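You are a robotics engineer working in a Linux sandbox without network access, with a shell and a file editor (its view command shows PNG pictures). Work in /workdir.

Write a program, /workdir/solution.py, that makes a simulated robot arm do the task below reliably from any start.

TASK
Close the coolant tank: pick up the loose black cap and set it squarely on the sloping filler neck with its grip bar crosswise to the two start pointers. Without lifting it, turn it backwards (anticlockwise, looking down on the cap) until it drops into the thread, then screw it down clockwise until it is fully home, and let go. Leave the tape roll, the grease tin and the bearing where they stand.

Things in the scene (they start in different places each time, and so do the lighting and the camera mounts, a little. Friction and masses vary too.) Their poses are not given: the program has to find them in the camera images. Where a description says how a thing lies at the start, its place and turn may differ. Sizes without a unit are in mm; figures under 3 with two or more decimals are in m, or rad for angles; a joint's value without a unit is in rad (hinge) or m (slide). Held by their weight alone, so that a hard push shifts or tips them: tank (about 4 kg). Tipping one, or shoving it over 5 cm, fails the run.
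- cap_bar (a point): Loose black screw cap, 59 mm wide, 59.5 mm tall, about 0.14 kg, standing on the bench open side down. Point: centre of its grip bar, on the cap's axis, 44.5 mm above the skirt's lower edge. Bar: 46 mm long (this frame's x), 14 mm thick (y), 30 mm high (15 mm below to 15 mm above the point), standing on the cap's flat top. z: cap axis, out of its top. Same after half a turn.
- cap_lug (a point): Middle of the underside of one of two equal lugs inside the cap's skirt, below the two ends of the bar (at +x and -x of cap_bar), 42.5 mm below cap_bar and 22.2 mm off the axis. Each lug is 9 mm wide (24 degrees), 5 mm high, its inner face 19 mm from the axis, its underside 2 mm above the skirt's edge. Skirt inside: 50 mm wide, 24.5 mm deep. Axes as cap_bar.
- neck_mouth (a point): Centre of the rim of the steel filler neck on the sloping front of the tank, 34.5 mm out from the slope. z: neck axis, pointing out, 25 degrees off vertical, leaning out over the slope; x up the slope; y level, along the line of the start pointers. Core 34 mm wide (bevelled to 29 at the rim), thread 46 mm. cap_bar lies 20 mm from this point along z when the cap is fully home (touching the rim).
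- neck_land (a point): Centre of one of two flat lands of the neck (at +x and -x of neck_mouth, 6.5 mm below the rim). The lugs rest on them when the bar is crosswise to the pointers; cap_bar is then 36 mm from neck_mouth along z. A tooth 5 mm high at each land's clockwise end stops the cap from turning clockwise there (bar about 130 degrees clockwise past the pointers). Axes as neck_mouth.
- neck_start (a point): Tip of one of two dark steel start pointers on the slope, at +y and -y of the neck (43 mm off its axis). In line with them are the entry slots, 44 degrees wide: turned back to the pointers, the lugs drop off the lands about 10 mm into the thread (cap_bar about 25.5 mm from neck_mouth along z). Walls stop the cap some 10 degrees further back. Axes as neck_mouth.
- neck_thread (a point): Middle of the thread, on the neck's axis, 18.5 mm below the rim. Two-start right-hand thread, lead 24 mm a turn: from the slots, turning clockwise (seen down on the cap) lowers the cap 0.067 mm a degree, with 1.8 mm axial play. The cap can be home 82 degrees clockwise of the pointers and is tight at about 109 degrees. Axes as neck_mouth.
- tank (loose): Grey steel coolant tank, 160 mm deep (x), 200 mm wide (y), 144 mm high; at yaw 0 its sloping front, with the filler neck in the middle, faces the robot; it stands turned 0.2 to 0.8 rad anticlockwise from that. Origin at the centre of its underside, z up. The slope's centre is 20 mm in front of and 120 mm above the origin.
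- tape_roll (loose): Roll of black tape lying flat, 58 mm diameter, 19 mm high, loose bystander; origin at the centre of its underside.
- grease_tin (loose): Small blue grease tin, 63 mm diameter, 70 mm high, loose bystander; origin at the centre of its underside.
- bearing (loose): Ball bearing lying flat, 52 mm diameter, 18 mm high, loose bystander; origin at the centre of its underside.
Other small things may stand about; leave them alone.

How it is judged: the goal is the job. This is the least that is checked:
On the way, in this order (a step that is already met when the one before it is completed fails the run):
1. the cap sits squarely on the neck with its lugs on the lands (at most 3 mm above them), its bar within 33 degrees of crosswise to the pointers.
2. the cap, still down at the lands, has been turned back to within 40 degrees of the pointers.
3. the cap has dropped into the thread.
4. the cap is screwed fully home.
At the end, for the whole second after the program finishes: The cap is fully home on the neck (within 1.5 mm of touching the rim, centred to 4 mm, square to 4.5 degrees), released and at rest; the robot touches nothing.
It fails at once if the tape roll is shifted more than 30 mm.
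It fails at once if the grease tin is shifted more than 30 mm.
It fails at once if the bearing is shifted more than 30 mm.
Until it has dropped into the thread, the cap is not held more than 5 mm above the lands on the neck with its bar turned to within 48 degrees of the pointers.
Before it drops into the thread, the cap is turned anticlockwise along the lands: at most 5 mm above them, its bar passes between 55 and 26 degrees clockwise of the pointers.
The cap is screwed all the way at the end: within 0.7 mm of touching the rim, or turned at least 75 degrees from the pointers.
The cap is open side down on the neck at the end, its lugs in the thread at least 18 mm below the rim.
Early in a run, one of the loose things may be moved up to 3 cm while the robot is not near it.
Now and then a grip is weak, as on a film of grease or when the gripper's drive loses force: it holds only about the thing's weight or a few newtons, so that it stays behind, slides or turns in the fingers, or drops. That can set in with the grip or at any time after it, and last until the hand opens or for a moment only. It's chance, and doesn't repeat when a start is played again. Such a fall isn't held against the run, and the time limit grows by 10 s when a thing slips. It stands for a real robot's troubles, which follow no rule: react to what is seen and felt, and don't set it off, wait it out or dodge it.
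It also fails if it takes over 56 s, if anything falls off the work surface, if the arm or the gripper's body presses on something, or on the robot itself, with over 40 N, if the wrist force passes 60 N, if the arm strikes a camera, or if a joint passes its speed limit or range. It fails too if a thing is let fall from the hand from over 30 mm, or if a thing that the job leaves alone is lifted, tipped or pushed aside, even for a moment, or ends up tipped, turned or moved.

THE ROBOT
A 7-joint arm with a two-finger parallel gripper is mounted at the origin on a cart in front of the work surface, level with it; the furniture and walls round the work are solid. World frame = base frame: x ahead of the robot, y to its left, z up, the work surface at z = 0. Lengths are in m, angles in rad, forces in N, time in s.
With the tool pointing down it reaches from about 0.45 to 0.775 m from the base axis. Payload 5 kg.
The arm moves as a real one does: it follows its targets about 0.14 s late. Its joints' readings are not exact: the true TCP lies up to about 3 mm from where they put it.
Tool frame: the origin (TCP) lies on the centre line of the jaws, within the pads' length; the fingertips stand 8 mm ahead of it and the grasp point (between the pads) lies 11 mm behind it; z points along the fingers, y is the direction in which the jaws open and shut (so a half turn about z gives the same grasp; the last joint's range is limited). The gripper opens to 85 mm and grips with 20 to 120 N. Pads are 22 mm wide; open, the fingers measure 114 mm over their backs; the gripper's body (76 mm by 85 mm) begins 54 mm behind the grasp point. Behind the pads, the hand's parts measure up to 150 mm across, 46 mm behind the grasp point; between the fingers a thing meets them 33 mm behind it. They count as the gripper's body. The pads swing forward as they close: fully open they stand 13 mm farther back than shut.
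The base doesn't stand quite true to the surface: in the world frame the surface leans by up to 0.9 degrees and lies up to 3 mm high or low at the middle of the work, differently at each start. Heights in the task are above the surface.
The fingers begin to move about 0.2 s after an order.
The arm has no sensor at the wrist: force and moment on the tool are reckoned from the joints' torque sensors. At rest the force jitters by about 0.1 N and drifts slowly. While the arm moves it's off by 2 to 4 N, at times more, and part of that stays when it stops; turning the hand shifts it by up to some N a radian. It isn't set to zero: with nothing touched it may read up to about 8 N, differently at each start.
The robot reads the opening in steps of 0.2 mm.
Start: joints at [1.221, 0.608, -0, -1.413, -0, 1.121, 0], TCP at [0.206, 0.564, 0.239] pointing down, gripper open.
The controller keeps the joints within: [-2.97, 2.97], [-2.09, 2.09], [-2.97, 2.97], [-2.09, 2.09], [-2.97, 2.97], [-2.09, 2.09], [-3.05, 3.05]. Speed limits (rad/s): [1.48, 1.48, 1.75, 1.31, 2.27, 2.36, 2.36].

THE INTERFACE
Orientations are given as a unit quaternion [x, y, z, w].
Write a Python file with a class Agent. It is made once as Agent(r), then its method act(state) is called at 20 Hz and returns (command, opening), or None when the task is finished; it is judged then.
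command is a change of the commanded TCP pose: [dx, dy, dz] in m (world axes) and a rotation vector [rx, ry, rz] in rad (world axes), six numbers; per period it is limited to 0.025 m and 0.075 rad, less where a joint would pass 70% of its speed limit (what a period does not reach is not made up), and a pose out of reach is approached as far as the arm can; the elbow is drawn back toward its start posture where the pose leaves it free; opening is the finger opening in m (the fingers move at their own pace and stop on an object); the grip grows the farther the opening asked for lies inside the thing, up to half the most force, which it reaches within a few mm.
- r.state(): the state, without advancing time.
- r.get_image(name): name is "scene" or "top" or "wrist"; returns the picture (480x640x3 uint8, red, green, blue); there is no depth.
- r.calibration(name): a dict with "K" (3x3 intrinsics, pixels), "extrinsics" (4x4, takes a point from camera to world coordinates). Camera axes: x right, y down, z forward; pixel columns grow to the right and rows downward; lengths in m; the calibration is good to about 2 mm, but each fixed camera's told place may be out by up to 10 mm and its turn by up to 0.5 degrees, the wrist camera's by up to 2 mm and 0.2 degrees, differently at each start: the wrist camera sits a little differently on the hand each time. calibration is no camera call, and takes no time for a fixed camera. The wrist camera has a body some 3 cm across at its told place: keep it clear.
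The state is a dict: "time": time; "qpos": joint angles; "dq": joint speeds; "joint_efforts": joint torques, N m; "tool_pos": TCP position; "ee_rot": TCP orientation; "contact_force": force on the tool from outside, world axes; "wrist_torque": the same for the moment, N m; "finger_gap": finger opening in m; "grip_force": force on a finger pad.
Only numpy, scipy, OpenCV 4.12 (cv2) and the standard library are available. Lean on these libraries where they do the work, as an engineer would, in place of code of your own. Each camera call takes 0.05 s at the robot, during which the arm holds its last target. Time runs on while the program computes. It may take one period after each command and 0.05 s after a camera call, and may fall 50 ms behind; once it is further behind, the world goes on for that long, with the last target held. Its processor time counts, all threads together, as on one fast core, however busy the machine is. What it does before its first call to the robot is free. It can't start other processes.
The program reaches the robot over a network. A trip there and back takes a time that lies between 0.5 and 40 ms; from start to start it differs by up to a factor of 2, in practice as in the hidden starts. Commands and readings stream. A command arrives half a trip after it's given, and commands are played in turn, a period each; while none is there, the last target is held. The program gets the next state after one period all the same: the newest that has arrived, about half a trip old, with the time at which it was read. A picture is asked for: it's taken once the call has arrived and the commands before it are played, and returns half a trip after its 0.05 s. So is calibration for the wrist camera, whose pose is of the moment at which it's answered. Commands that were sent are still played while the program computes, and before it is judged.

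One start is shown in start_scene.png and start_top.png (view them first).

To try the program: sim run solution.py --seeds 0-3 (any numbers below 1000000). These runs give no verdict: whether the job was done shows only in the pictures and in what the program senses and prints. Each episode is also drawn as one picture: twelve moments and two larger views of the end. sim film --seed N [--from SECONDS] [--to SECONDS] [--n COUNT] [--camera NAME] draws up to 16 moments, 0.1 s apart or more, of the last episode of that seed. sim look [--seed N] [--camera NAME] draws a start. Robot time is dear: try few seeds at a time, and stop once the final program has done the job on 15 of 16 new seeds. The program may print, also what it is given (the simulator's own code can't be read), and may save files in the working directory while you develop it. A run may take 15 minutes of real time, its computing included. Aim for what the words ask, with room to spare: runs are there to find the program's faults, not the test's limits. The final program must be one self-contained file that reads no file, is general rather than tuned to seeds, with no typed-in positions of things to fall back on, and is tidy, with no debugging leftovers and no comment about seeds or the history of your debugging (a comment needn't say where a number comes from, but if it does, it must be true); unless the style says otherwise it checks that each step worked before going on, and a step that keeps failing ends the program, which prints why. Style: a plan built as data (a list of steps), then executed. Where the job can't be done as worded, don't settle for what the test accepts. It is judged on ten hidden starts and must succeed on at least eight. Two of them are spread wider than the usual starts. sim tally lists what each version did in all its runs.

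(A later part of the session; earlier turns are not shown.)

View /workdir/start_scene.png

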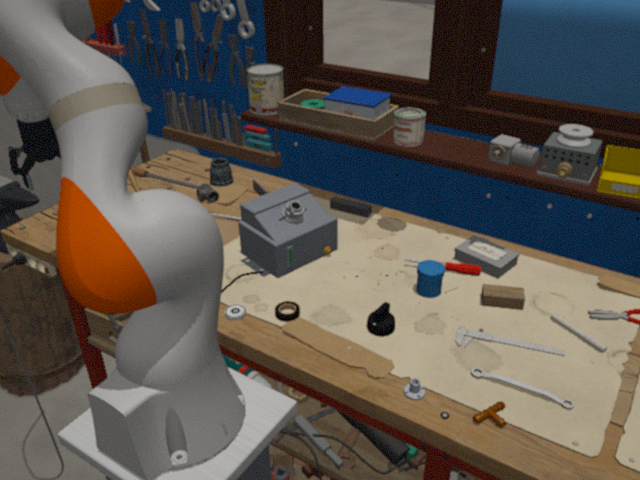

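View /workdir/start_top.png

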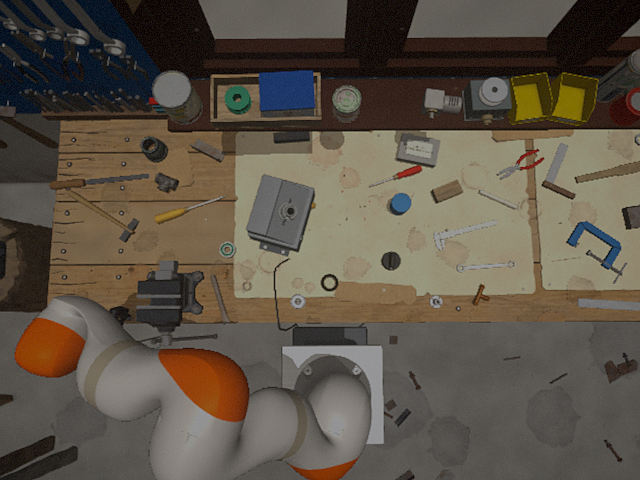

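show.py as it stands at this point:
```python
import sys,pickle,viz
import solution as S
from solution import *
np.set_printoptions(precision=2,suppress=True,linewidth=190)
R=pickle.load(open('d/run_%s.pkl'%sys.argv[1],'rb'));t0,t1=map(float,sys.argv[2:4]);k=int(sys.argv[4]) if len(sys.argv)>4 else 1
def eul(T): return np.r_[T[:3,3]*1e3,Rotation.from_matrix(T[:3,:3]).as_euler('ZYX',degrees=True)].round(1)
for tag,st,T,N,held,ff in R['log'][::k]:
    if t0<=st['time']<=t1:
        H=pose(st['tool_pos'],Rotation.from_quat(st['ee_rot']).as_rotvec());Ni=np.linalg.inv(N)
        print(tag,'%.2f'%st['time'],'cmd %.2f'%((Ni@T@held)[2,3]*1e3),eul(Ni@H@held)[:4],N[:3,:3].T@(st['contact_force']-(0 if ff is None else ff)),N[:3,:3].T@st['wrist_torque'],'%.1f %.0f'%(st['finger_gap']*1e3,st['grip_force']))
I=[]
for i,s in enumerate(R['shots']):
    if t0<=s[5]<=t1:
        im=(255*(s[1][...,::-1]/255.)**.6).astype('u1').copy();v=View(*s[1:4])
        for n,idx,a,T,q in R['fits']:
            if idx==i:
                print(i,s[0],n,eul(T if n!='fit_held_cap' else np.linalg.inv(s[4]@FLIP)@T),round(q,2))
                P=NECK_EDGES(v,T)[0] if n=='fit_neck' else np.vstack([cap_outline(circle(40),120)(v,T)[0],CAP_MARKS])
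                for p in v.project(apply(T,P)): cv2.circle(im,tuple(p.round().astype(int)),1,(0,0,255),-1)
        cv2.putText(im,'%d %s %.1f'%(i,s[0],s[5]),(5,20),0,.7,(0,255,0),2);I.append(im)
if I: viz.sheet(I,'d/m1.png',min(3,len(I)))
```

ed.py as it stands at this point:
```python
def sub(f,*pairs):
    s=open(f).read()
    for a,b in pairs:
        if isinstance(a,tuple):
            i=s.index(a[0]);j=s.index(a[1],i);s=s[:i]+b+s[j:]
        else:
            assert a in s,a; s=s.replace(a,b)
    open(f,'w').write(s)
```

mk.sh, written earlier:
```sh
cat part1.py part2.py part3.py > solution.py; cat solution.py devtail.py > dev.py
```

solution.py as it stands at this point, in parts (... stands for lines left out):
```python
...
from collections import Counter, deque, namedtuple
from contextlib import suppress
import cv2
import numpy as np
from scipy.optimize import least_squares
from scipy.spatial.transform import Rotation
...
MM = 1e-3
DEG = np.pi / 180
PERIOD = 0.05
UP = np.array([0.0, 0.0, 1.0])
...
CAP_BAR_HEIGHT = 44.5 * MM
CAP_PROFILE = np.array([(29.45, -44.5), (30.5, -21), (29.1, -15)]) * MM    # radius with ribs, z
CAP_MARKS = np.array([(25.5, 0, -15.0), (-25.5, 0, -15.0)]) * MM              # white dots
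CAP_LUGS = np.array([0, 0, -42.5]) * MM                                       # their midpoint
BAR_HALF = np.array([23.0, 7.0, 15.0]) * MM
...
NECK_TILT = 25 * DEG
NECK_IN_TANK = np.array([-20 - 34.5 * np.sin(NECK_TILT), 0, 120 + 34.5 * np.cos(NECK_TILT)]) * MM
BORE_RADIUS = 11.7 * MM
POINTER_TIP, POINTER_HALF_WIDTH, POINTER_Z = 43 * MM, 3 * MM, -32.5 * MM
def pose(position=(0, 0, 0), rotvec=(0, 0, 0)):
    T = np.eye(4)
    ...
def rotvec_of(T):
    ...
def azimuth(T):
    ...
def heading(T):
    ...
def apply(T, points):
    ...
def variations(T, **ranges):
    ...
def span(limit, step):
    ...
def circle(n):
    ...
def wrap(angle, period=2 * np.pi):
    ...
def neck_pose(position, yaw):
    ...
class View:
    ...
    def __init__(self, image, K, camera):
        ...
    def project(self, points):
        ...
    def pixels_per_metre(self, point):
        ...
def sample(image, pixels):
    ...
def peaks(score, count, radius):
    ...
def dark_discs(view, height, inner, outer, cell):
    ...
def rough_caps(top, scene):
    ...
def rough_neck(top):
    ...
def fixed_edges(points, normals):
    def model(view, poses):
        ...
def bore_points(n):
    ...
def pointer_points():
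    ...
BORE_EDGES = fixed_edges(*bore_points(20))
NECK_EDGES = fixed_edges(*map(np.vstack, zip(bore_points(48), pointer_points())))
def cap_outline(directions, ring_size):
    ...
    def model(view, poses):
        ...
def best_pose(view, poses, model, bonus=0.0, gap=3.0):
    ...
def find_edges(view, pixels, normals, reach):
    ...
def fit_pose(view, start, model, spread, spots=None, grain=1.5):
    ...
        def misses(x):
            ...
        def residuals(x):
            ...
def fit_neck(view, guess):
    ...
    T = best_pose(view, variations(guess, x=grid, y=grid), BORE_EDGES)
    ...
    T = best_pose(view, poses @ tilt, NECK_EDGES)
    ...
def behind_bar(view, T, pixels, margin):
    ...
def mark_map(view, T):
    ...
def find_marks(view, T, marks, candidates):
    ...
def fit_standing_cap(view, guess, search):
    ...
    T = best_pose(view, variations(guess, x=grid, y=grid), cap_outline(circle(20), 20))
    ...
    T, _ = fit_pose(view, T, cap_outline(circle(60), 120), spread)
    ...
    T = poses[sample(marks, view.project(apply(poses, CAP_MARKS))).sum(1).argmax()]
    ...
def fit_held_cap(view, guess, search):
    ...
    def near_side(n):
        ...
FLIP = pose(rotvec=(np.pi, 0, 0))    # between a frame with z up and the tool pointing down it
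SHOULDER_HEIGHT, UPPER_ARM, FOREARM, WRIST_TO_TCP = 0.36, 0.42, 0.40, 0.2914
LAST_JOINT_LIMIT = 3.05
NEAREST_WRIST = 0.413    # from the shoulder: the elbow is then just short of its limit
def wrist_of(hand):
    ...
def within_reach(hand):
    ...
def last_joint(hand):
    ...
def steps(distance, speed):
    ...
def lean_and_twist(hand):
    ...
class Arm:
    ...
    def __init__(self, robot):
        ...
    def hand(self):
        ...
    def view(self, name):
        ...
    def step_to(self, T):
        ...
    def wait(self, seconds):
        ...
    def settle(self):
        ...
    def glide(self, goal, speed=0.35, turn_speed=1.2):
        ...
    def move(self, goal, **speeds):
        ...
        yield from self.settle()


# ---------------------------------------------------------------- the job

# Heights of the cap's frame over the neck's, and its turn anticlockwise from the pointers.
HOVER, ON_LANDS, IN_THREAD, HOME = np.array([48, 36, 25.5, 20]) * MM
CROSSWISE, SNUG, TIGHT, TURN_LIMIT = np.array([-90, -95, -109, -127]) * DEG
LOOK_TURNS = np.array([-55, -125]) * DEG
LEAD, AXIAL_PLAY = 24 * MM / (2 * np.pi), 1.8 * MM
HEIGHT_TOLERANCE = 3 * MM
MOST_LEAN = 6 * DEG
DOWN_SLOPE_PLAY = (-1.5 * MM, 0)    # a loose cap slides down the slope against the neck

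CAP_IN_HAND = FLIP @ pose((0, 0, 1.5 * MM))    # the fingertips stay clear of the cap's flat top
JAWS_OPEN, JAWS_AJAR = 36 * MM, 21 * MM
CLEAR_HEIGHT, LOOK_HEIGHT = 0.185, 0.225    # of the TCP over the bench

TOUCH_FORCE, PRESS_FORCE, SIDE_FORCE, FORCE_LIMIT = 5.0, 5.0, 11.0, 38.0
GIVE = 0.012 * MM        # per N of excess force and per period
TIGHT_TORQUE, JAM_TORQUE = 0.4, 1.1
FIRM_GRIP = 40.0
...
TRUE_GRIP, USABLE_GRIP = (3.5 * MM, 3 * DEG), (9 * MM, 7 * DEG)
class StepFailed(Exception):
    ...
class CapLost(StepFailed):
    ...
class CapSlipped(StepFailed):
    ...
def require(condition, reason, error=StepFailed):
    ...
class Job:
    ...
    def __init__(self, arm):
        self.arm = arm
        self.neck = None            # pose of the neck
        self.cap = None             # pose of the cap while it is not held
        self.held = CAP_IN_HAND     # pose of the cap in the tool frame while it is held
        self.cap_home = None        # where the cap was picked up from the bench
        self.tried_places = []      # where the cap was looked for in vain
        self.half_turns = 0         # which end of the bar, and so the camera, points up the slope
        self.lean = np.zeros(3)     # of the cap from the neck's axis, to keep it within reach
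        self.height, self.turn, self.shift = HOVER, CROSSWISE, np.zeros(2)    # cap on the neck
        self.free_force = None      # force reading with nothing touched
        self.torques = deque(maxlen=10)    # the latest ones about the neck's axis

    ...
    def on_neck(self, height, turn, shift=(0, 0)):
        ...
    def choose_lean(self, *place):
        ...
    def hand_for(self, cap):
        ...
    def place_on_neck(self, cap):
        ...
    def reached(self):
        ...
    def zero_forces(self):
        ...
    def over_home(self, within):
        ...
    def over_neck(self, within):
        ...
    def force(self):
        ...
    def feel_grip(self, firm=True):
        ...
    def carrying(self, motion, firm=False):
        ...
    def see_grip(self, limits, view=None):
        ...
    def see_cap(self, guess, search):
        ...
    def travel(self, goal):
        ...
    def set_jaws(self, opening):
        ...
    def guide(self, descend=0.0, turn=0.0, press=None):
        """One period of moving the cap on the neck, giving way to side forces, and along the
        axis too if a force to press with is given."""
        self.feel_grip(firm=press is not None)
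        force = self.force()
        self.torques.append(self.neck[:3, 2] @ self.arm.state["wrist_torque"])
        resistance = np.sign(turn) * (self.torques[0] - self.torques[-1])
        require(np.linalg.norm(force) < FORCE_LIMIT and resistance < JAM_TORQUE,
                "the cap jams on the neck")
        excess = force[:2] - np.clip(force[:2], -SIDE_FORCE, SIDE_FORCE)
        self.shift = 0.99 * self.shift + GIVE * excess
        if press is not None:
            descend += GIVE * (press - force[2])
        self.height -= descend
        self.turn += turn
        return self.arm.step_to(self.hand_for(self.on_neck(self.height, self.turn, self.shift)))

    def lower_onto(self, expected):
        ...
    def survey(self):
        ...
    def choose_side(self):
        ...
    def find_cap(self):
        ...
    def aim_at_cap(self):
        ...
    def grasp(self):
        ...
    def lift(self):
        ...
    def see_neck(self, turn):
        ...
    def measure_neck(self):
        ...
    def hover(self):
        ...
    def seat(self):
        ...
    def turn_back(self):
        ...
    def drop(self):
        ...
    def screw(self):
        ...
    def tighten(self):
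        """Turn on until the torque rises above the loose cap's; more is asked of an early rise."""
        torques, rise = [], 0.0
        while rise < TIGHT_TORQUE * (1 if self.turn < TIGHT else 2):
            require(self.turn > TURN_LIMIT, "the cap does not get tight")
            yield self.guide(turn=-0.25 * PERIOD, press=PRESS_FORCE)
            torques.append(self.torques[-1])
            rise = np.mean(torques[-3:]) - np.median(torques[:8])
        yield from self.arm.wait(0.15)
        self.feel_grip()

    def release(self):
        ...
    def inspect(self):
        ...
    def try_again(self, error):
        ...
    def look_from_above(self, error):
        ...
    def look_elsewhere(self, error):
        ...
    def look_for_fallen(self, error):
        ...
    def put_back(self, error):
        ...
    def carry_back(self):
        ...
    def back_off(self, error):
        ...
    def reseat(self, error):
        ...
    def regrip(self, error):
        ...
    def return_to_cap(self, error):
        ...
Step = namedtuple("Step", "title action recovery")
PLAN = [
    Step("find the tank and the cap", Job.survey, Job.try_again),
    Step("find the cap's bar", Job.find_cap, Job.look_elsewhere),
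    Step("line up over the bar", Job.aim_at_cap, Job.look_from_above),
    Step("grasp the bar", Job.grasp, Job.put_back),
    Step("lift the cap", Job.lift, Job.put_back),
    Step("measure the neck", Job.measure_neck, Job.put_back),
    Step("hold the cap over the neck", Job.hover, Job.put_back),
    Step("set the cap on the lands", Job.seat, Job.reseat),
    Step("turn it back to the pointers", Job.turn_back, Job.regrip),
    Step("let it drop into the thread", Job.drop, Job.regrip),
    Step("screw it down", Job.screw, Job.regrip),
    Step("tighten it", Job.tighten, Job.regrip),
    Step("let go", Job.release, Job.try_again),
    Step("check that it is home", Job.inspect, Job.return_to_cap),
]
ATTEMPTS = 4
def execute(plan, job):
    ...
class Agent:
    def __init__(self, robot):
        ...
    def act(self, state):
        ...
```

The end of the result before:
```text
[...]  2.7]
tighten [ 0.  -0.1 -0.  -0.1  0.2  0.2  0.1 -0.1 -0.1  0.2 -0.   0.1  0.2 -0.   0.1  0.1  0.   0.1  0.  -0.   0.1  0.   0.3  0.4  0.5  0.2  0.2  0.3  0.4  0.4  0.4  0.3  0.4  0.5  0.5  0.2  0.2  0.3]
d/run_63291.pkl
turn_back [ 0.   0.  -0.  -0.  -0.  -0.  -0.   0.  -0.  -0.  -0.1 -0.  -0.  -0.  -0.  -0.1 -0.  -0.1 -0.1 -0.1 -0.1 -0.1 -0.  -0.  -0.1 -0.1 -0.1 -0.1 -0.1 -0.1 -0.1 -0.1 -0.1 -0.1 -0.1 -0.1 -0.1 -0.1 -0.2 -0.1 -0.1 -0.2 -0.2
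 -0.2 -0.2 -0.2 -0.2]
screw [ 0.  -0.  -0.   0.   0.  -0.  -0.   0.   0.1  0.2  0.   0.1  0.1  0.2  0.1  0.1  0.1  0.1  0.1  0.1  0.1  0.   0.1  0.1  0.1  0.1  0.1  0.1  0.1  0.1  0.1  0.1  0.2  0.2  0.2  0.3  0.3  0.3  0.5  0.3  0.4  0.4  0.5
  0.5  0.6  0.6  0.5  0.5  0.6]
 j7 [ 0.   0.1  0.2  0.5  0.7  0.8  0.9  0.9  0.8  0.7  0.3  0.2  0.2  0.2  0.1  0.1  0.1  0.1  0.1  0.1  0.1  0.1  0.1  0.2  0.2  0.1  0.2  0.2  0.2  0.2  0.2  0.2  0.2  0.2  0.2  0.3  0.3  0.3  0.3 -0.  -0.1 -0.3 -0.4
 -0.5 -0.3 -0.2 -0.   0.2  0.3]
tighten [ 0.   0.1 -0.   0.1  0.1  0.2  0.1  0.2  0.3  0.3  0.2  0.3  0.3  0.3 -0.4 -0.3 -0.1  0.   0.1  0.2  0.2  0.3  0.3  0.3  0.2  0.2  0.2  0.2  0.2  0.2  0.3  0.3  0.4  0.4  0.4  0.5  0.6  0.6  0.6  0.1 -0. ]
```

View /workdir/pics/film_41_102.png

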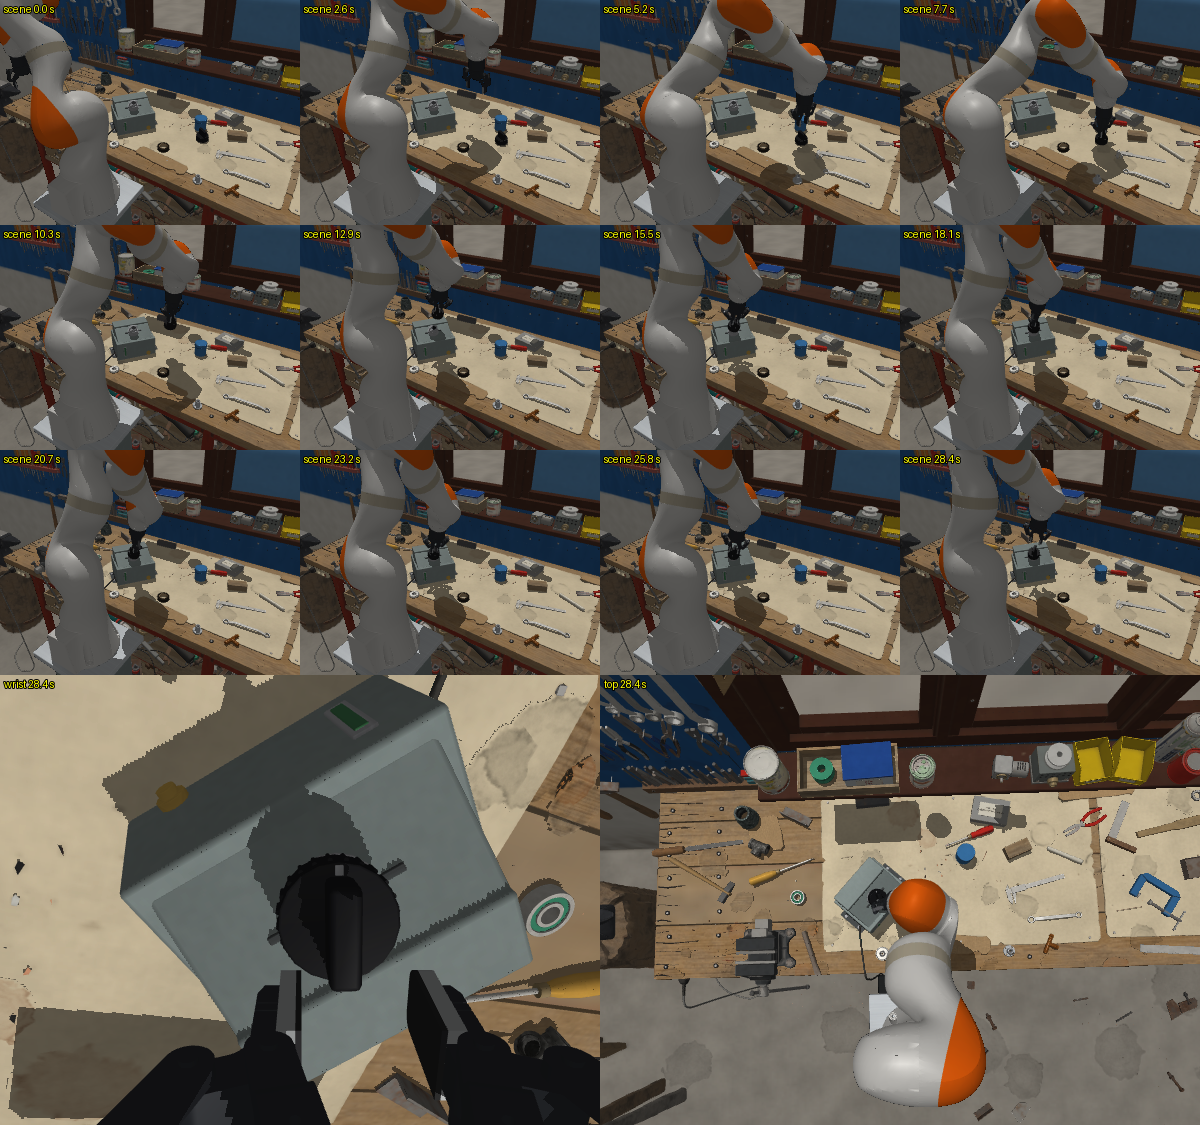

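```bash
cd /workdir; python3 show.py 63291 20.5 29 3 | cut -c1-130; python3 - <<'E'
import pickle
from solution import *
R=pickle.load(open('d/run_63291.pkl','rb'))
for l in R['log'][::12]:
    if l[0] in('seat','drop','screw','tighten'):
        st=l[1];H=pose(st['tool_pos'],Rotation.from_quat(st['ee_rot']).as_rotvec());T=np.linalg.inv(l[3])@H@l[4]
        print(l[0],np.degrees(T[:2,2]).round(1),round(np.linalg.norm(wrist_of(H)),4),st['qpos'][3].round(3),(1e3*(H[:3,3]-l[2][:3,3])).round(2))
E
```

View /workdir/d/m1.png

```text
drop 20.56 cmd 25.85 [  2.5  -2.8  26.3 -90.1] [1.35 1.46 0.69] [-0.16  0.55 -0.  ] 12.9 58
drop 20.71 cmd 25.40 [  2.5  -2.8  25.8 -90.1] [1.59 2.06 2.27] [-0.14  0.57  0.01] 12.9 59
drop 20.86 cmd 24.95 [  2.5  -2.8  25.4 -90.1] [1.45 2.63 6.06] [-0.03  0.69  0.02] 12.9 59
drop 21.01 cmd 25.43 [  2.5  -2.8  25.4 -90.1] [1.23 2.53 6.34] [-0.05  0.74  0.01] 12.9 59
screw 21.23 cmd 25.54 [  2.5  -2.8  25.6 -90.1] [1.87 2.65 5.26] [-0.08  0.66  0.03] 12.9 59
screw 21.38 cmd 25.37 [  2.5  -2.9  25.6 -90.8] [2.45 2.12 4.02] [-0.12  0.6   0.05] 12.9 59
screw 21.52 cmd 24.92 [  2.5  -3.   25.4 -93.9] [1.96 1.62 6.18] [-0.21  0.61  0.04] 12.9 59
screw 21.68 cmd 24.44 [   2.3   -2.8   24.9 -100.1] [ 1.61  0.53 -3.37] [-0.56  0.66  0.07] 12.9 58
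screw 21.82 cmd 23.49 [   2.2   -2.6   24.2 -107.6] [-0.47  1.95 -6.75] [-0.12  1.35  0.2 ] 12.9 59
screw 21.98 cmd 22.67 [   2.4   -2.8   23.4 -115.2] [2.44 1.26 2.8 ] [-0.15  0.73  0.14] 12.9 60
screw 22.12 cmd 22.13 [   2.5   -3.    22.7 -122.9] [4.01 1.38 5.1 ] [-0.17  0.59  0.14] 12.9 60
screw 22.27 cmd 21.58 [   2.5   -2.9   22.1 -130.6] [ 1.52 -0.37  2.52] [-0.21  0.6   0.1 ] 12.9 60
screw 22.43 cmd 20.94 [   2.5   -2.9   21.5 -138.2] [ 1.56  0.26 -0.16] [-0.19  0.5   0.11] 12.9 60
screw 22.57 cmd 20.31 [   2.5   -2.9   20.9 -145.9] [ 2.4  -0.65  3.77] [-0.1   0.49  0.17] 12.9 60
screw 22.73 cmd 19.99 [   2.6   -3.    20.4 -153.6] [ 1.55  0.37 10.57] [0.11 0.46 0.17] 12.9 61
screw 22.88 cmd 19.97 [   2.6   -3.1   20.2 -161.3] [ 3.2  -1.04  1.97] [-0.64  0.06  0.22] 12.9 60
screw 23.02 cmd 19.74 [   2.5   -3.2   19.9 -168.9] [ 0.49 -2.32 -4.14] [-0.98  0.36  0.36] 12.9 59
screw 23.18 cmd 19.40 [   2.4   -2.9   19.6 -176.4] [-1.43 -0.85 -2.47] [-0.57  0.38  0.45] 12.9 59
screw 23.32 cmd 19.20 [  2.4  -3.   19.4 178. ] [-2.41 -1.22  3.98] [-0.57  0.41  0.52] 12.9 60
screw 23.48 cmd 19.20 [  2.5  -3.1  19.3 175.6] [-2.37 -0.43  8.09] [-0.65  0.52  0.56] 12.9 61
tighten 23.69 cmd 19.13 [  2.4  -3.3  19.3 175. ] [-2.72 -0.42  7.72] [-0.64  0.32  0.59] 12.9 61
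tighten 23.84 cmd 19.13 [  2.8  -3.2  19.2 173.9] [-5.71  0.38 -2.57] [-0.63  0.99  0.66] 12.9 60
tighten 23.99 cmd 18.88 [  3.   -3.1  19.  172. ] [-5.04  0.51 -0.27] [-0.52  0.95  0.72] 12.9 60
tighten 24.14 cmd 18.70 [  3.   -3.1  18.8 169.8] [-3.76  1.46  0.94] [-0.31  0.56  0.87] 12.9 61
tighten 24.29 cmd 18.56 [  3.1  -3.   18.7 167.7] [-2.36  3.92  1.44] [-0.09  0.35  0.93] 12.9 62
tighten 24.44 cmd 18.37 [  2.9  -3.   18.5 165.5] [-2.73  1.86 -4.57] [-0.48  0.48  0.31] 12.9 59
tighten 24.59 cmd 18.23 [  2.9  -3.   18.3 163.4] [-3.82  3.08  7.05] [-0.19  0.95  0.68] 12.9 61
tighten 24.74 cmd 18.24 [  2.9  -3.   18.3 161.2] [-4.95  0.1   0.58] [-0.48  0.87  0.89] 12.9 60
tighten 24.89 cmd 18.01 [  2.8  -2.9  18.2 159.1] [-5.9   2.51  1.68] [-0.22  1.24  0.82] 12.9 60
tighten 25.04 cmd 17.89 [  2.9  -2.9  18.  156.9] [-3.94  5.12  2.53] [-0.13  0.86  0.8 ] 12.9 61
tighten 25.19 cmd 17.80 [  2.9  -2.8  17.9 154.8] [-1.85  5.69  1.62] [-0.04  0.63  0.88] 12.9 61
tighten 25.34 cmd 17.68 [  2.9  -2.8  17.8 152.6] [-3.03  5.87  0.32] [0.02 0.35 1.  ] 12.9 62
tighten 25.49 cmd 17.51 [  3.   -2.8  17.6 150.5] [0.12 5.3  0.71] [ 0.09 -0.17  1.18] 12.9 64
tighten 25.64 cmd 17.46 [  3.1  -2.8  17.5 148.5] [-0.58  5.72 -2.24] [0.03 0.26 0.65] 12.9 62
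release 25.79 cmd 17.46 [  2.9  -2.7  17.4 147.9] [-1.19  5.66 -1.48] [0.12 0.55 0.54] 12.9 60
release 25.94 cmd 17.46 [  2.9  -2.8  17.4 147.8] [1.34 0.55 0.18] [-0.15  0.36  0.18] 17.8 0
release 26.09 cmd 17.46 [  3.1  -3.1  17.5 147.8] [1.83 0.66 0.41] [-0.16  0.35  0.16] 35.9 0
release 26.24 cmd 18.49 [  3.1  -3.1  17.6 147.8] [1.64 0.73 0.27] [-0.16  0.35  0.17] 36.1 0
release 26.39 cmd 29.25 [  3.3  -3.3  20.2 147.8] [ 1.83 -0.08  0.51] [-0.16  0.37  0.19] 36.1 0
release 26.54 cmd 49.75 [  4.3  -4.2  32.4 147.8] [ 2.52 -1.28  1.82] [-0.17  0.39  0.21] 36.1 0
release 26.69 cmd 70.25 [  6.1  -5.9  51.9 147.8] [2.76 1.39 0.6 ] [-0.14  0.32  0.13] 36.1 0
release 26.84 cmd 81.01 [  7.6  -7.4  70.6 147.8] [0.77 1.27 2.6 ] [-0.14  0.39  0.15] 36.1 0
release 26.99 cmd 82.04 [  8.3  -8.1  79.9 147.8] [2.94 1.47 2.68] [-0.14  0.36  0.13] 36.1 0
release 27.14 cmd 82.04 [  8.4  -8.2  81.8 147.8] [1.94 0.88 2.38] [-0.16  0.39  0.16] 36.1 0
9 drop fit_held_cap [-0.9  0.1  2.1  0.1  0.3 -0.1] 0.97
10 screw fit_held_cap [-0.9  0.4  2.   0.   1.5 -0.1] 0.94
11 inspect fit_standing_cap [ 464.   100.5  165.4 -162.5   17.1  -14.9] 1.0
seat [ 3.3 -3.8] 0.4147 -2.082 [-0.3  -0.39  1.1 ]
seat [ 3.3 -3.8] 0.4149 -2.082 [-0.31 -0.42  1.13]
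seat [ 3.3 -3.8] 0.4152 -2.081 [ 0.1  -0.03 -0.1 ]
drop [ 3.3 -3.8] 0.4138 -2.085 [-0.31 -0.42  1.13]
drop [ 3.3 -3.8] 0.4142 -2.084 [-0.11 -0.16  0.42]
drop [ 3.3 -3.8] 0.4143 -2.083 [ 0.05 -0.02 -0.06]
screw [ 3.4 -3.8] 0.4147 -2.082 [-0.22 -0.19  0.34]
screw [ 3.3 -3.8] 0.4153 -2.08 [ 0.01 -0.22  0.51]
screw [ 3.3 -3.7] 0.416 -2.078 [ 0.34 -0.22  0.22]
screw [ 3.3 -3.7] 0.4164 -2.077 [ 0.15 -0.23  0.11]
tighten [ 3.4 -3.8] 0.4215 -2.063 [-0.17 -0.16  0.05]
tighten [ 3.4 -3.8] 0.4222 -2.061 [-0.17 -0.15 -0.08]
tighten [ 3.4 -3.8] 0.4227 -2.059 [-0.27  0.02  0.02]
```

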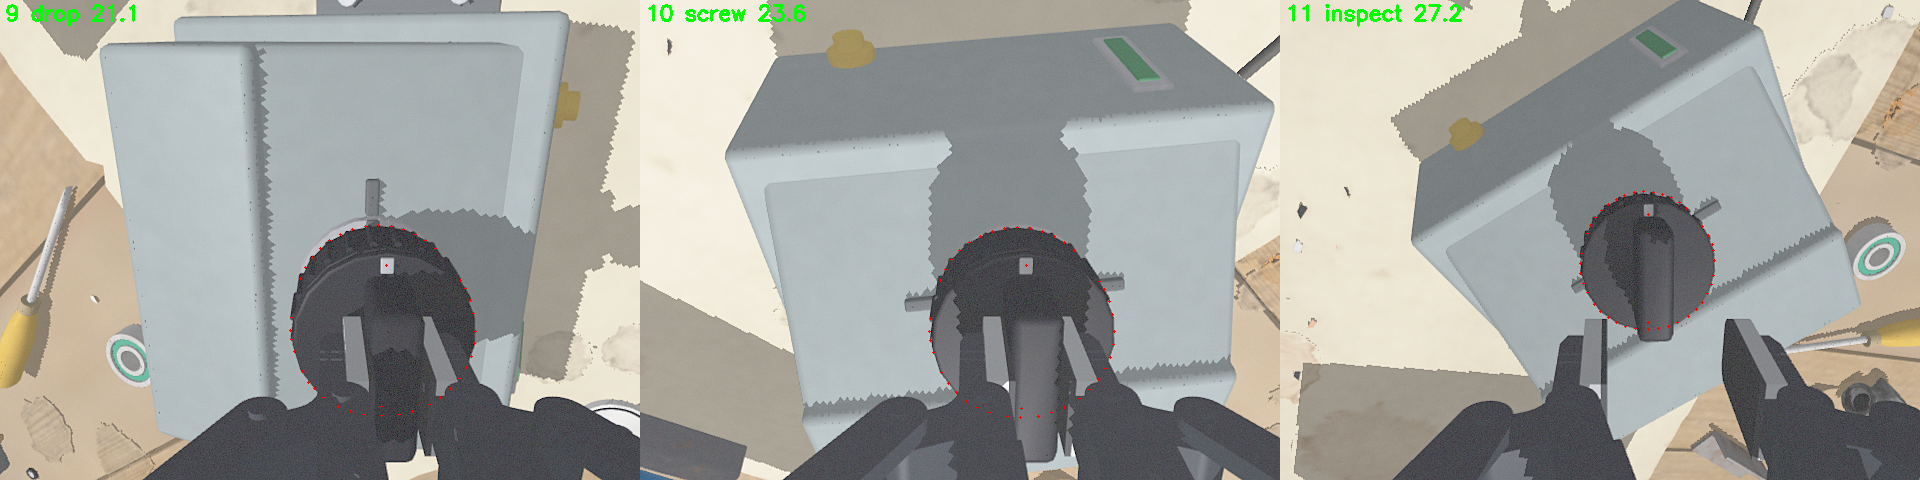

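```bash
cd /workdir; cat > t10.py <<'E'
import pickle,sys,viz
import solution as S
from solution import *
np.set_printoptions(precision=1,suppress=True,linewidth=190)
inv=np.linalg.inv
def eul(T): return np.r_[T[:3,3]*1e3,Rotation.from_matrix(T[:3,:3]).as_euler('ZYX',degrees=True)]
I=[]
for f in sys.argv[1:]:
    R=pickle.load(open('d/run_%s.pkl'%f,'rb'));N=R['log'][-1][3]
    s=R['shots'][-1];v=View(*s[1:4]);T=R['fits'][-1][3]
    # tank: compare with the last neck look by feature-free alignment of the slope plane
    ref=[x for x in R['shots'] if x[0]=='hover'][-1];vr=View(*ref[1:4])
    a=(np.arange(520)-260)*.0005;X,Y=np.meshgrid(a,a);P=apply(N,np.stack([-Y,-X,0*X-.0345],-1))
    A,B=[cv2.Canny(sample(w.image,w.project(P)),15,35) for w in(vr,v)]
    I.append(np.dstack([A,B,B])[:540,:540])
    pts,n=cap_outline(circle(200),180)(v,T);clear=~behind_bar(v,T,v.project(apply(T,pts)),4)
    T2,q=fit_pose(v,T,cap_outline(n[clear],180),np.r_[[.005]*3,[5*DEG]*3],find_marks(v,T,mark_map(v,T),CAP_MARKS[:1] if (T[:3,0]@s[4][:3,0])>0 else CAP_MARKS[1:]))
    D=inv(N)@T2;print(f,eul(D)[:3],'tilt',np.degrees(D[:2,2]),q);I.append(viz.crop(S,v,T2,'cap',size=520))
viz.sheet(I,'d/m1.png',2)
E
python3 t10.py 63291 20342
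```

View /workdir/d/m1.png

```text
63291 [ 2.8 -2.1 17.2] tilt [-0.5 -0. ] 1.0
20342 [-1.1  0.6 19.6] tilt [0. 0.] 1.0
```

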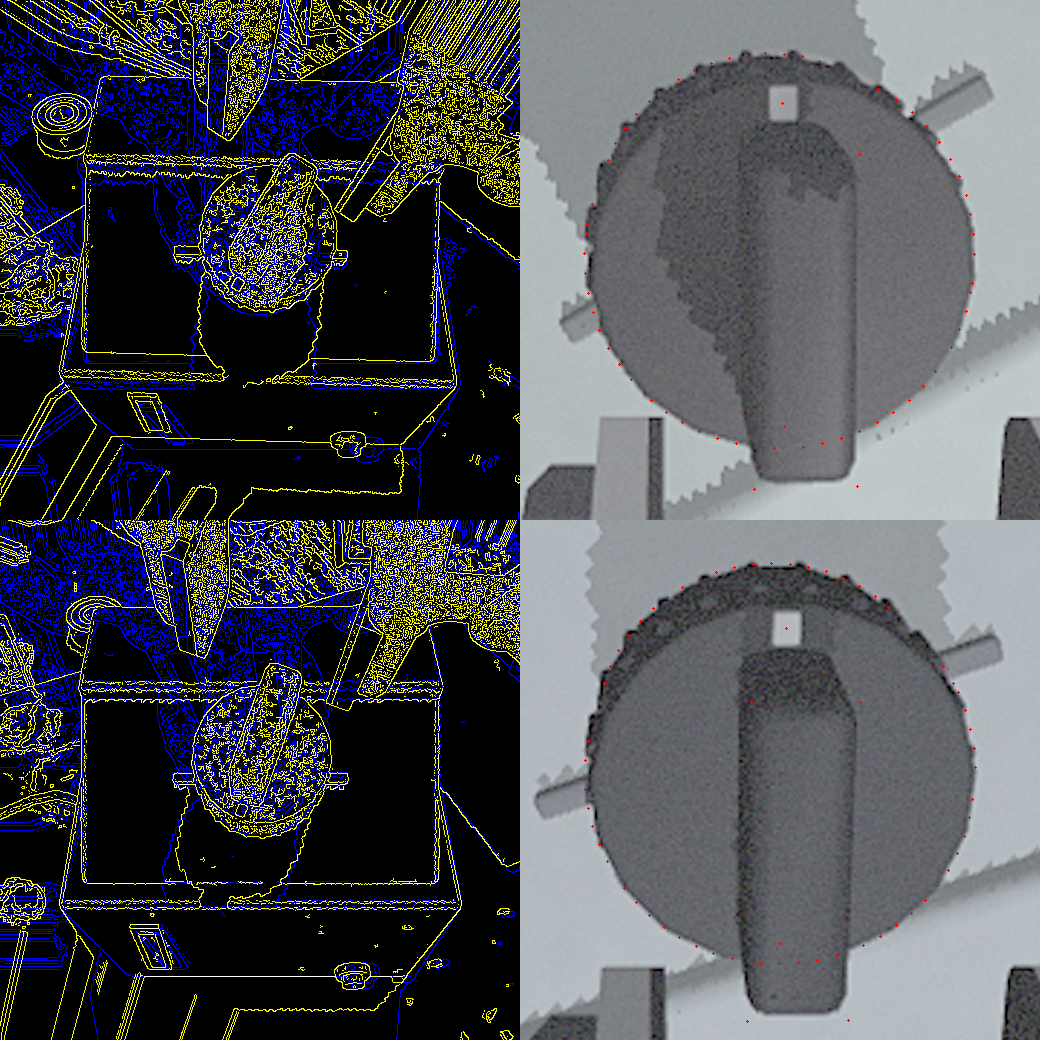

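```bash
cd /workdir; python3 - <<'E'
from ed import sub
sub('part3.py',
("0.4, 1.1\n","0.4, 1.4\n"),("-109, -127]","-109, -121]"),("MOST_LEAN = 6","MOST_LEAN = 7"),
("deque(maxlen=10)","deque(maxlen=12)"),
("        resistance = np.sign(turn) * (self.torques[0] - self.torques[-1])\n","        torques = np.array(self.torques)\n        resistance = np.sign(turn) * (torques[:3].mean() - torques[-3:].mean())\n"),
(("        \"\"\"Turn on until the torque","            yield self.guide(turn=-0.25"),'''        """Turn on until the torque rises above the loose cap's; more is asked of an early rise.
        The reading drifts as the hand turns, so the thread's known length bounds the turn."""
        torques, rise = [], 0.0
        while self.turn > TURN_LIMIT and rise < TIGHT_TORQUE * (1 if self.turn < TIGHT else 2):
'''))
E
sh mk.sh; awk 'length>100{print FILENAME": "FNR}' solution.py; md5sum solution.py; sim run solution.py --seeds 200-207 | grep -v "printed\|drawn"
```

```text
db2190eb7bad9d4807c62d3a5d2fd458  solution.py
seed 200: ran (26.84 s, 0.07 s of it while the program computed)
  peaks (forces smoothed over 0.04 s; joint_speed as a share of its limit): {'wrist_N': 9.46, 'joint_speed': 0.49}
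    cap -0.6 mm from home, 0.4 mm off the axis, 112 degrees past the pointers
    the tank is closed
seed 201: ran (26.76 s, 0.06 s of it while the program computed)
  peaks (forces smoothed over 0.04 s; joint_speed as a share of its limit): {'wrist_N': 10.06, 'joint_speed': 0.54}
    cap -0.6 mm from home, 0.6 mm off the axis, 113 degrees past the pointers
    the tank is closed
seed 202: ran (28.95 s, 0.07 s of it while the program computed)
  peaks (forces smoothed over 0.04 s; joint_speed as a share of its limit): {'wrist_N': 8.44, 'joint_speed': 0.5}
    cap -0.4 mm from home, 0.5 mm off the axis, 113 degrees past the pointers
    the tank is closed
seed 203: ran (32.14 s, 0.05 s of it while the program computed)
  peaks (forces smoothed over 0.04 s; joint_speed as a share of its limit): {'wrist_N': 11.58, 'joint_speed': 0.45}
    6.9 s: failed to lift the cap: the grip is weak
    cap -3.7 mm from home, 2.3 mm off the axis, 119 degrees past the pointers
    the tank is closed
seed 204: ran (28.12 s, 0.06 s of it while the program computed)
  peaks (forces smoothed over 0.04 s; joint_speed as a share of its limit): {'wrist_N': 9.68, 'joint_speed': 0.45}
    cap -0.1 mm from home, 0.4 mm off the axis, 119 degrees past the pointers
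    the tank is closed
seed 205: ran (31.62 s, 0.06 s of it while the program computed)
  peaks (forces smoothed over 0.04 s; joint_speed as a share of its limit): {'wrist_N': 14.11, 'joint_speed': 0.47}
    7.4 s: failed to lift the cap: the grip is weak
    cap -0.4 mm from home, 0.3 mm off the axis, 115 degrees past the pointers
    the tank is closed
seed 206: ran (28.98 s, 0.1 s of it while the program computed)
  peaks (forces smoothed over 0.04 s; joint_speed as a share of its limit): {'wrist_N': 9.75, 'joint_speed': 0.46}
    cap -0.3 mm from home, 0.1 mm off the axis, 120 degrees past the pointers
    the tank is closed
seed 207: ran (27.42 s, 0.05 s of it while the program computed)
  peaks (forces smoothed over 0.04 s; joint_speed as a share of its limit): {'wrist_N': 9.04, 'joint_speed': 0.51}
    cap -0.4 mm from home, 0.4 mm off the axis, 120 degrees past the pointers
    the tank is closed
8 run
```

```bash
cd /workdir; rm d/run_*; sim run dev.py --seeds 203 | cut -c1-170; for s in 102 203 $(seq 300 399); do f=$(sim look --seed $s --camera top | awk '{print $2}'); mv $f looks/t$s.png; done; cat > t11.py <<'E'
import pickle
from solution import *
shots,_=pickle.load(open('d/probe.pkl','rb'));sift=cv2.SIFT_create()
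m=np.zeros((480,640),'u1');m[125:320,60:]=255;a,da=sift.detectAndCompute(shots[0][1],m);c=shots[0][2];out=[]
for s in [102,203,11]+list(range(300,400)):
    im=cv2.imread('looks/t%d.png'%s)[...,::-1].copy();b,db=sift.detectAndCompute(im,None)
    mm=[x for x,y in cv2.BFMatcher().knnMatch(da,db,k=2) if x.distance<.8*y.distance]
    H,_=cv2.estimateAffinePartial2D(np.float32([b[x.trainIdx].pt for x in mm]),np.float32([a[x.queryIdx].pt for x in mm]),ransacReprojThreshold=4)
    v=View(cv2.warpAffine(im,H,(640,480)),c['K'],c['extrinsics']);N,q=rough_neck(v)
    J=Job(None);J.neck=N;J.choose_side();J.choose_lean(HOVER,CROSSWISE)
    pts,sc=dark_discs(v,.025,.018,.039,.003);p=pts[peaks(sc,1,12)[0]]
    out.append((s,*N[:2,3],heading(N),q,np.degrees(np.linalg.norm(J.lean)),J.half_turns,np.hypot(*p[:2]),np.linalg.norm(p[:2]-N[:2,3])))
o=np.array(out);np.set_printoptions(precision=3,suppress=True,linewidth=150);print(o[:3]);print(o[o[:,5]>0]);print(o.min(0),o.max(0),o[:,6].mean())
E
python3 t11.py
```

```text
seed 203: ran (27.47 s, 0.05 s of it while the program computed)
  peaks (forces smoothed over 0.04 s; joint_speed as a share of its limit): {'wrist_N': 11.14, 'joint_speed': 0.45}
  printed:
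      measure_neck t=12.5 h=85.6 turn=-126 [ 44.32 -31.12] held [ 0.6  0.2  2.4 -0.5 -0.3  0. ] neck [467.2  65.2 150.5  48.1 -24.4  -0.3] 1 
      seat t=15.9 h=36.0 turn=-90 [ 0.04 -0.04] held [ 0.7  0.1  2.4  0.1 -0.   0. ] neck [466.7  64.7 152.1  48.1 -24.4  -0.3] 1 [-1.06 -0.47  6.29]
      drop t=20.0 h=25.9 turn=-0 [-0.07  0.03] held [ 0.8  0.   2.4 -0.1  0.   0.1] neck [466.7  64.7 152.1  48.1 -24.4  -0.3] 1 [-1.87  2.87  4.08]
      screw t=22.5 h=19.3 turn=-95 [ 0.71 -0.74] held [ 0.7  0.4  2.2 -0.3  1.   0.1] neck [466.7  64.7 152.1  48.1 -24.4  -0.3] 1 [-1.59 -1.78  4.4 ]
      tighten t=24.6 h=17.7 turn=-121 [0.5  0.06] held [ 0.7  0.4  2.2 -0.3  1.   0.1] neck [466.7  64.7 152.1  48.1 -24.4  -0.3] 1 [-0.99  3.9  -1.11]
    cap -3.7 mm from home, 2.3 mm off the axis, 121 degrees past the pointers
    the tank is closed
    d/run_26123.pkl minq [1.75 1.36 2.5  0.01 2.33 0.97 0.7 ] fits [1.0, 0.96, 0.94, 0.94, 0.98, 0.94, 0.98, 0.95, 0.96, 0.94, 0.93, 0.94]
seed 203 drawn, picture: /workdir/pics/film_53_203.png
1 run
[[102.      0.458   0.125   0.908   0.788   5.508   1.      0.582   0.354]
 [203.      0.464   0.077   0.908   0.804   4.266   1.      0.497   0.326]
 [ 11.      0.494   0.008   0.803   0.792   0.      1.      0.512   0.246]]
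[[102.      0.458   0.125   0.908   0.788   5.508   1.      0.582   0.354]
 [203.      0.464   0.077   0.908   0.804   4.266   1.      0.497   0.326]
 [312.      0.464   0.077   0.733   0.857   7.493   1.      0.498   0.387]
 [322.      0.452   0.002   0.908   0.86    3.823   1.      0.491   0.201]
 [334.      0.488   0.158   0.908   0.744   0.121   1.      0.56    0.342]
 [342.      0.47    0.134   0.803   0.845   5.218   1.      0.494   0.399]
 [345.      0.461   0.176   0.838   0.841   5.235   1.      0.468   0.393]
 [346.      0.461   0.137   0.768   0.85    7.194   1.      0.473   0.421]
 [355.      0.47    0.071   1.047   0.864   0.22    1.      0.503   0.332]
 [361.      0.494   0.134   0.838   0.843   0.663   1.      0.553   0.195]
 [364.      0.479   0.11    0.803   0.89    3.923   1.      0.429   0.355]
 [373.      0.476   0.062   0.733   0.858   5.328   1.      0.726   0.657]
 [376.      0.464   0.245   0.698   0.779   2.89    0.      0.582   0.476]
 [378.      0.491   0.008   0.733   0.842   1.446   1.      0.462   0.277]
 [388.      0.452   0.185   0.838   0.774   6.403   1.      0.726   0.533]
 [390.      0.47    0.191   1.012   0.841   0.486   1.      0.476   0.485]
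 [393.      0.464  -0.007   0.838   0.895   2.996   1.      0.482   0.268]
 [395.      0.434   0.209   0.977   0.829   6.308   1.      0.506   0.324]]
[11.     0.29  -0.052 -2.583  0.606  0.     0.     0.423  0.183] [399.      0.62    0.53    1.396   0.939   7.493   1.      0.73    0.833] 0.9902912621359223
```

```bash
cd /workdir; sed -i 's/^o=np.array(out).*/o=np.array(out);np.set_printoptions(precision=3,suppress=True,linewidth=150);print(o[(o[:,4]<.73)|(o[:,3]<.5)|(o[:,7]>.65)]);print(np.sort(o[:,7])[:5],np.sort(o[:,8])[:5]);np.save("d\/o.npy",o)/' t11.py; python3 t11.py; python3 -c "
import numpy as np,cv2,viz
o=np.load('d/o.npy');viz.sheet([cv2.imread('looks/t%d.png'%s)[60:400] for s in o[(o[:,4]<.7)|(o[:,3]<.5)|(o[:,7]>.65)][:9,0]],'d/m1.png')"
```

View /workdir/d/m1.png

```text
[[300.      0.491   0.194   0.873   0.665   0.      1.      0.535   0.42 ]
 [302.      0.476   0.11    1.047   0.702   0.      1.      0.727   0.611]
 [306.      0.566   0.029   1.361   0.684   0.      1.      0.434   0.214]
 [307.      0.578   0.056   1.326   0.613   0.      1.      0.478   0.432]
 [318.      0.605   0.068   0.838   0.85    0.      1.      0.725   0.707]
 [324.      0.539   0.107   0.942   0.76    0.      1.      0.729   0.643]
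 [325.      0.506  -0.019   1.047   0.621   0.      1.      0.727   0.742]
 [333.      0.527   0.056   1.257   0.847   0.      1.      0.725   0.682]
 [337.      0.62    0.137   1.361   0.752   0.      1.      0.716   0.649]
 [343.      0.29    0.53   -2.583   0.606   0.      1.      0.485   0.833]
 [344.      0.548   0.176   0.942   0.912   0.      1.      0.726   0.583]
 [354.      0.62    0.008   1.396   0.694   0.      1.      0.612   0.262]
 [358.      0.581   0.158   1.222   0.728   0.      1.      0.515   0.344]
 [359.      0.557   0.083   1.361   0.713   0.      1.      0.489   0.35 ]
 [367.      0.527   0.239   1.082   0.751   0.      1.      0.725   0.52 ]
 [372.      0.575   0.062   0.803   0.868   0.      1.      0.725   0.698]
 [373.      0.476   0.062   0.733   0.858   5.328   1.      0.726   0.657]
 [379.      0.572   0.131   1.047   0.737   0.      1.      0.725   0.636]
 [388.      0.452   0.185   0.838   0.774   6.403   1.      0.726   0.533]
 [398.      0.572   0.131   1.117   0.83    0.      1.      0.73    0.636]]
[0.423 0.429 0.434 0.435 0.444] [0.183 0.189 0.195 0.201 0.204]
```

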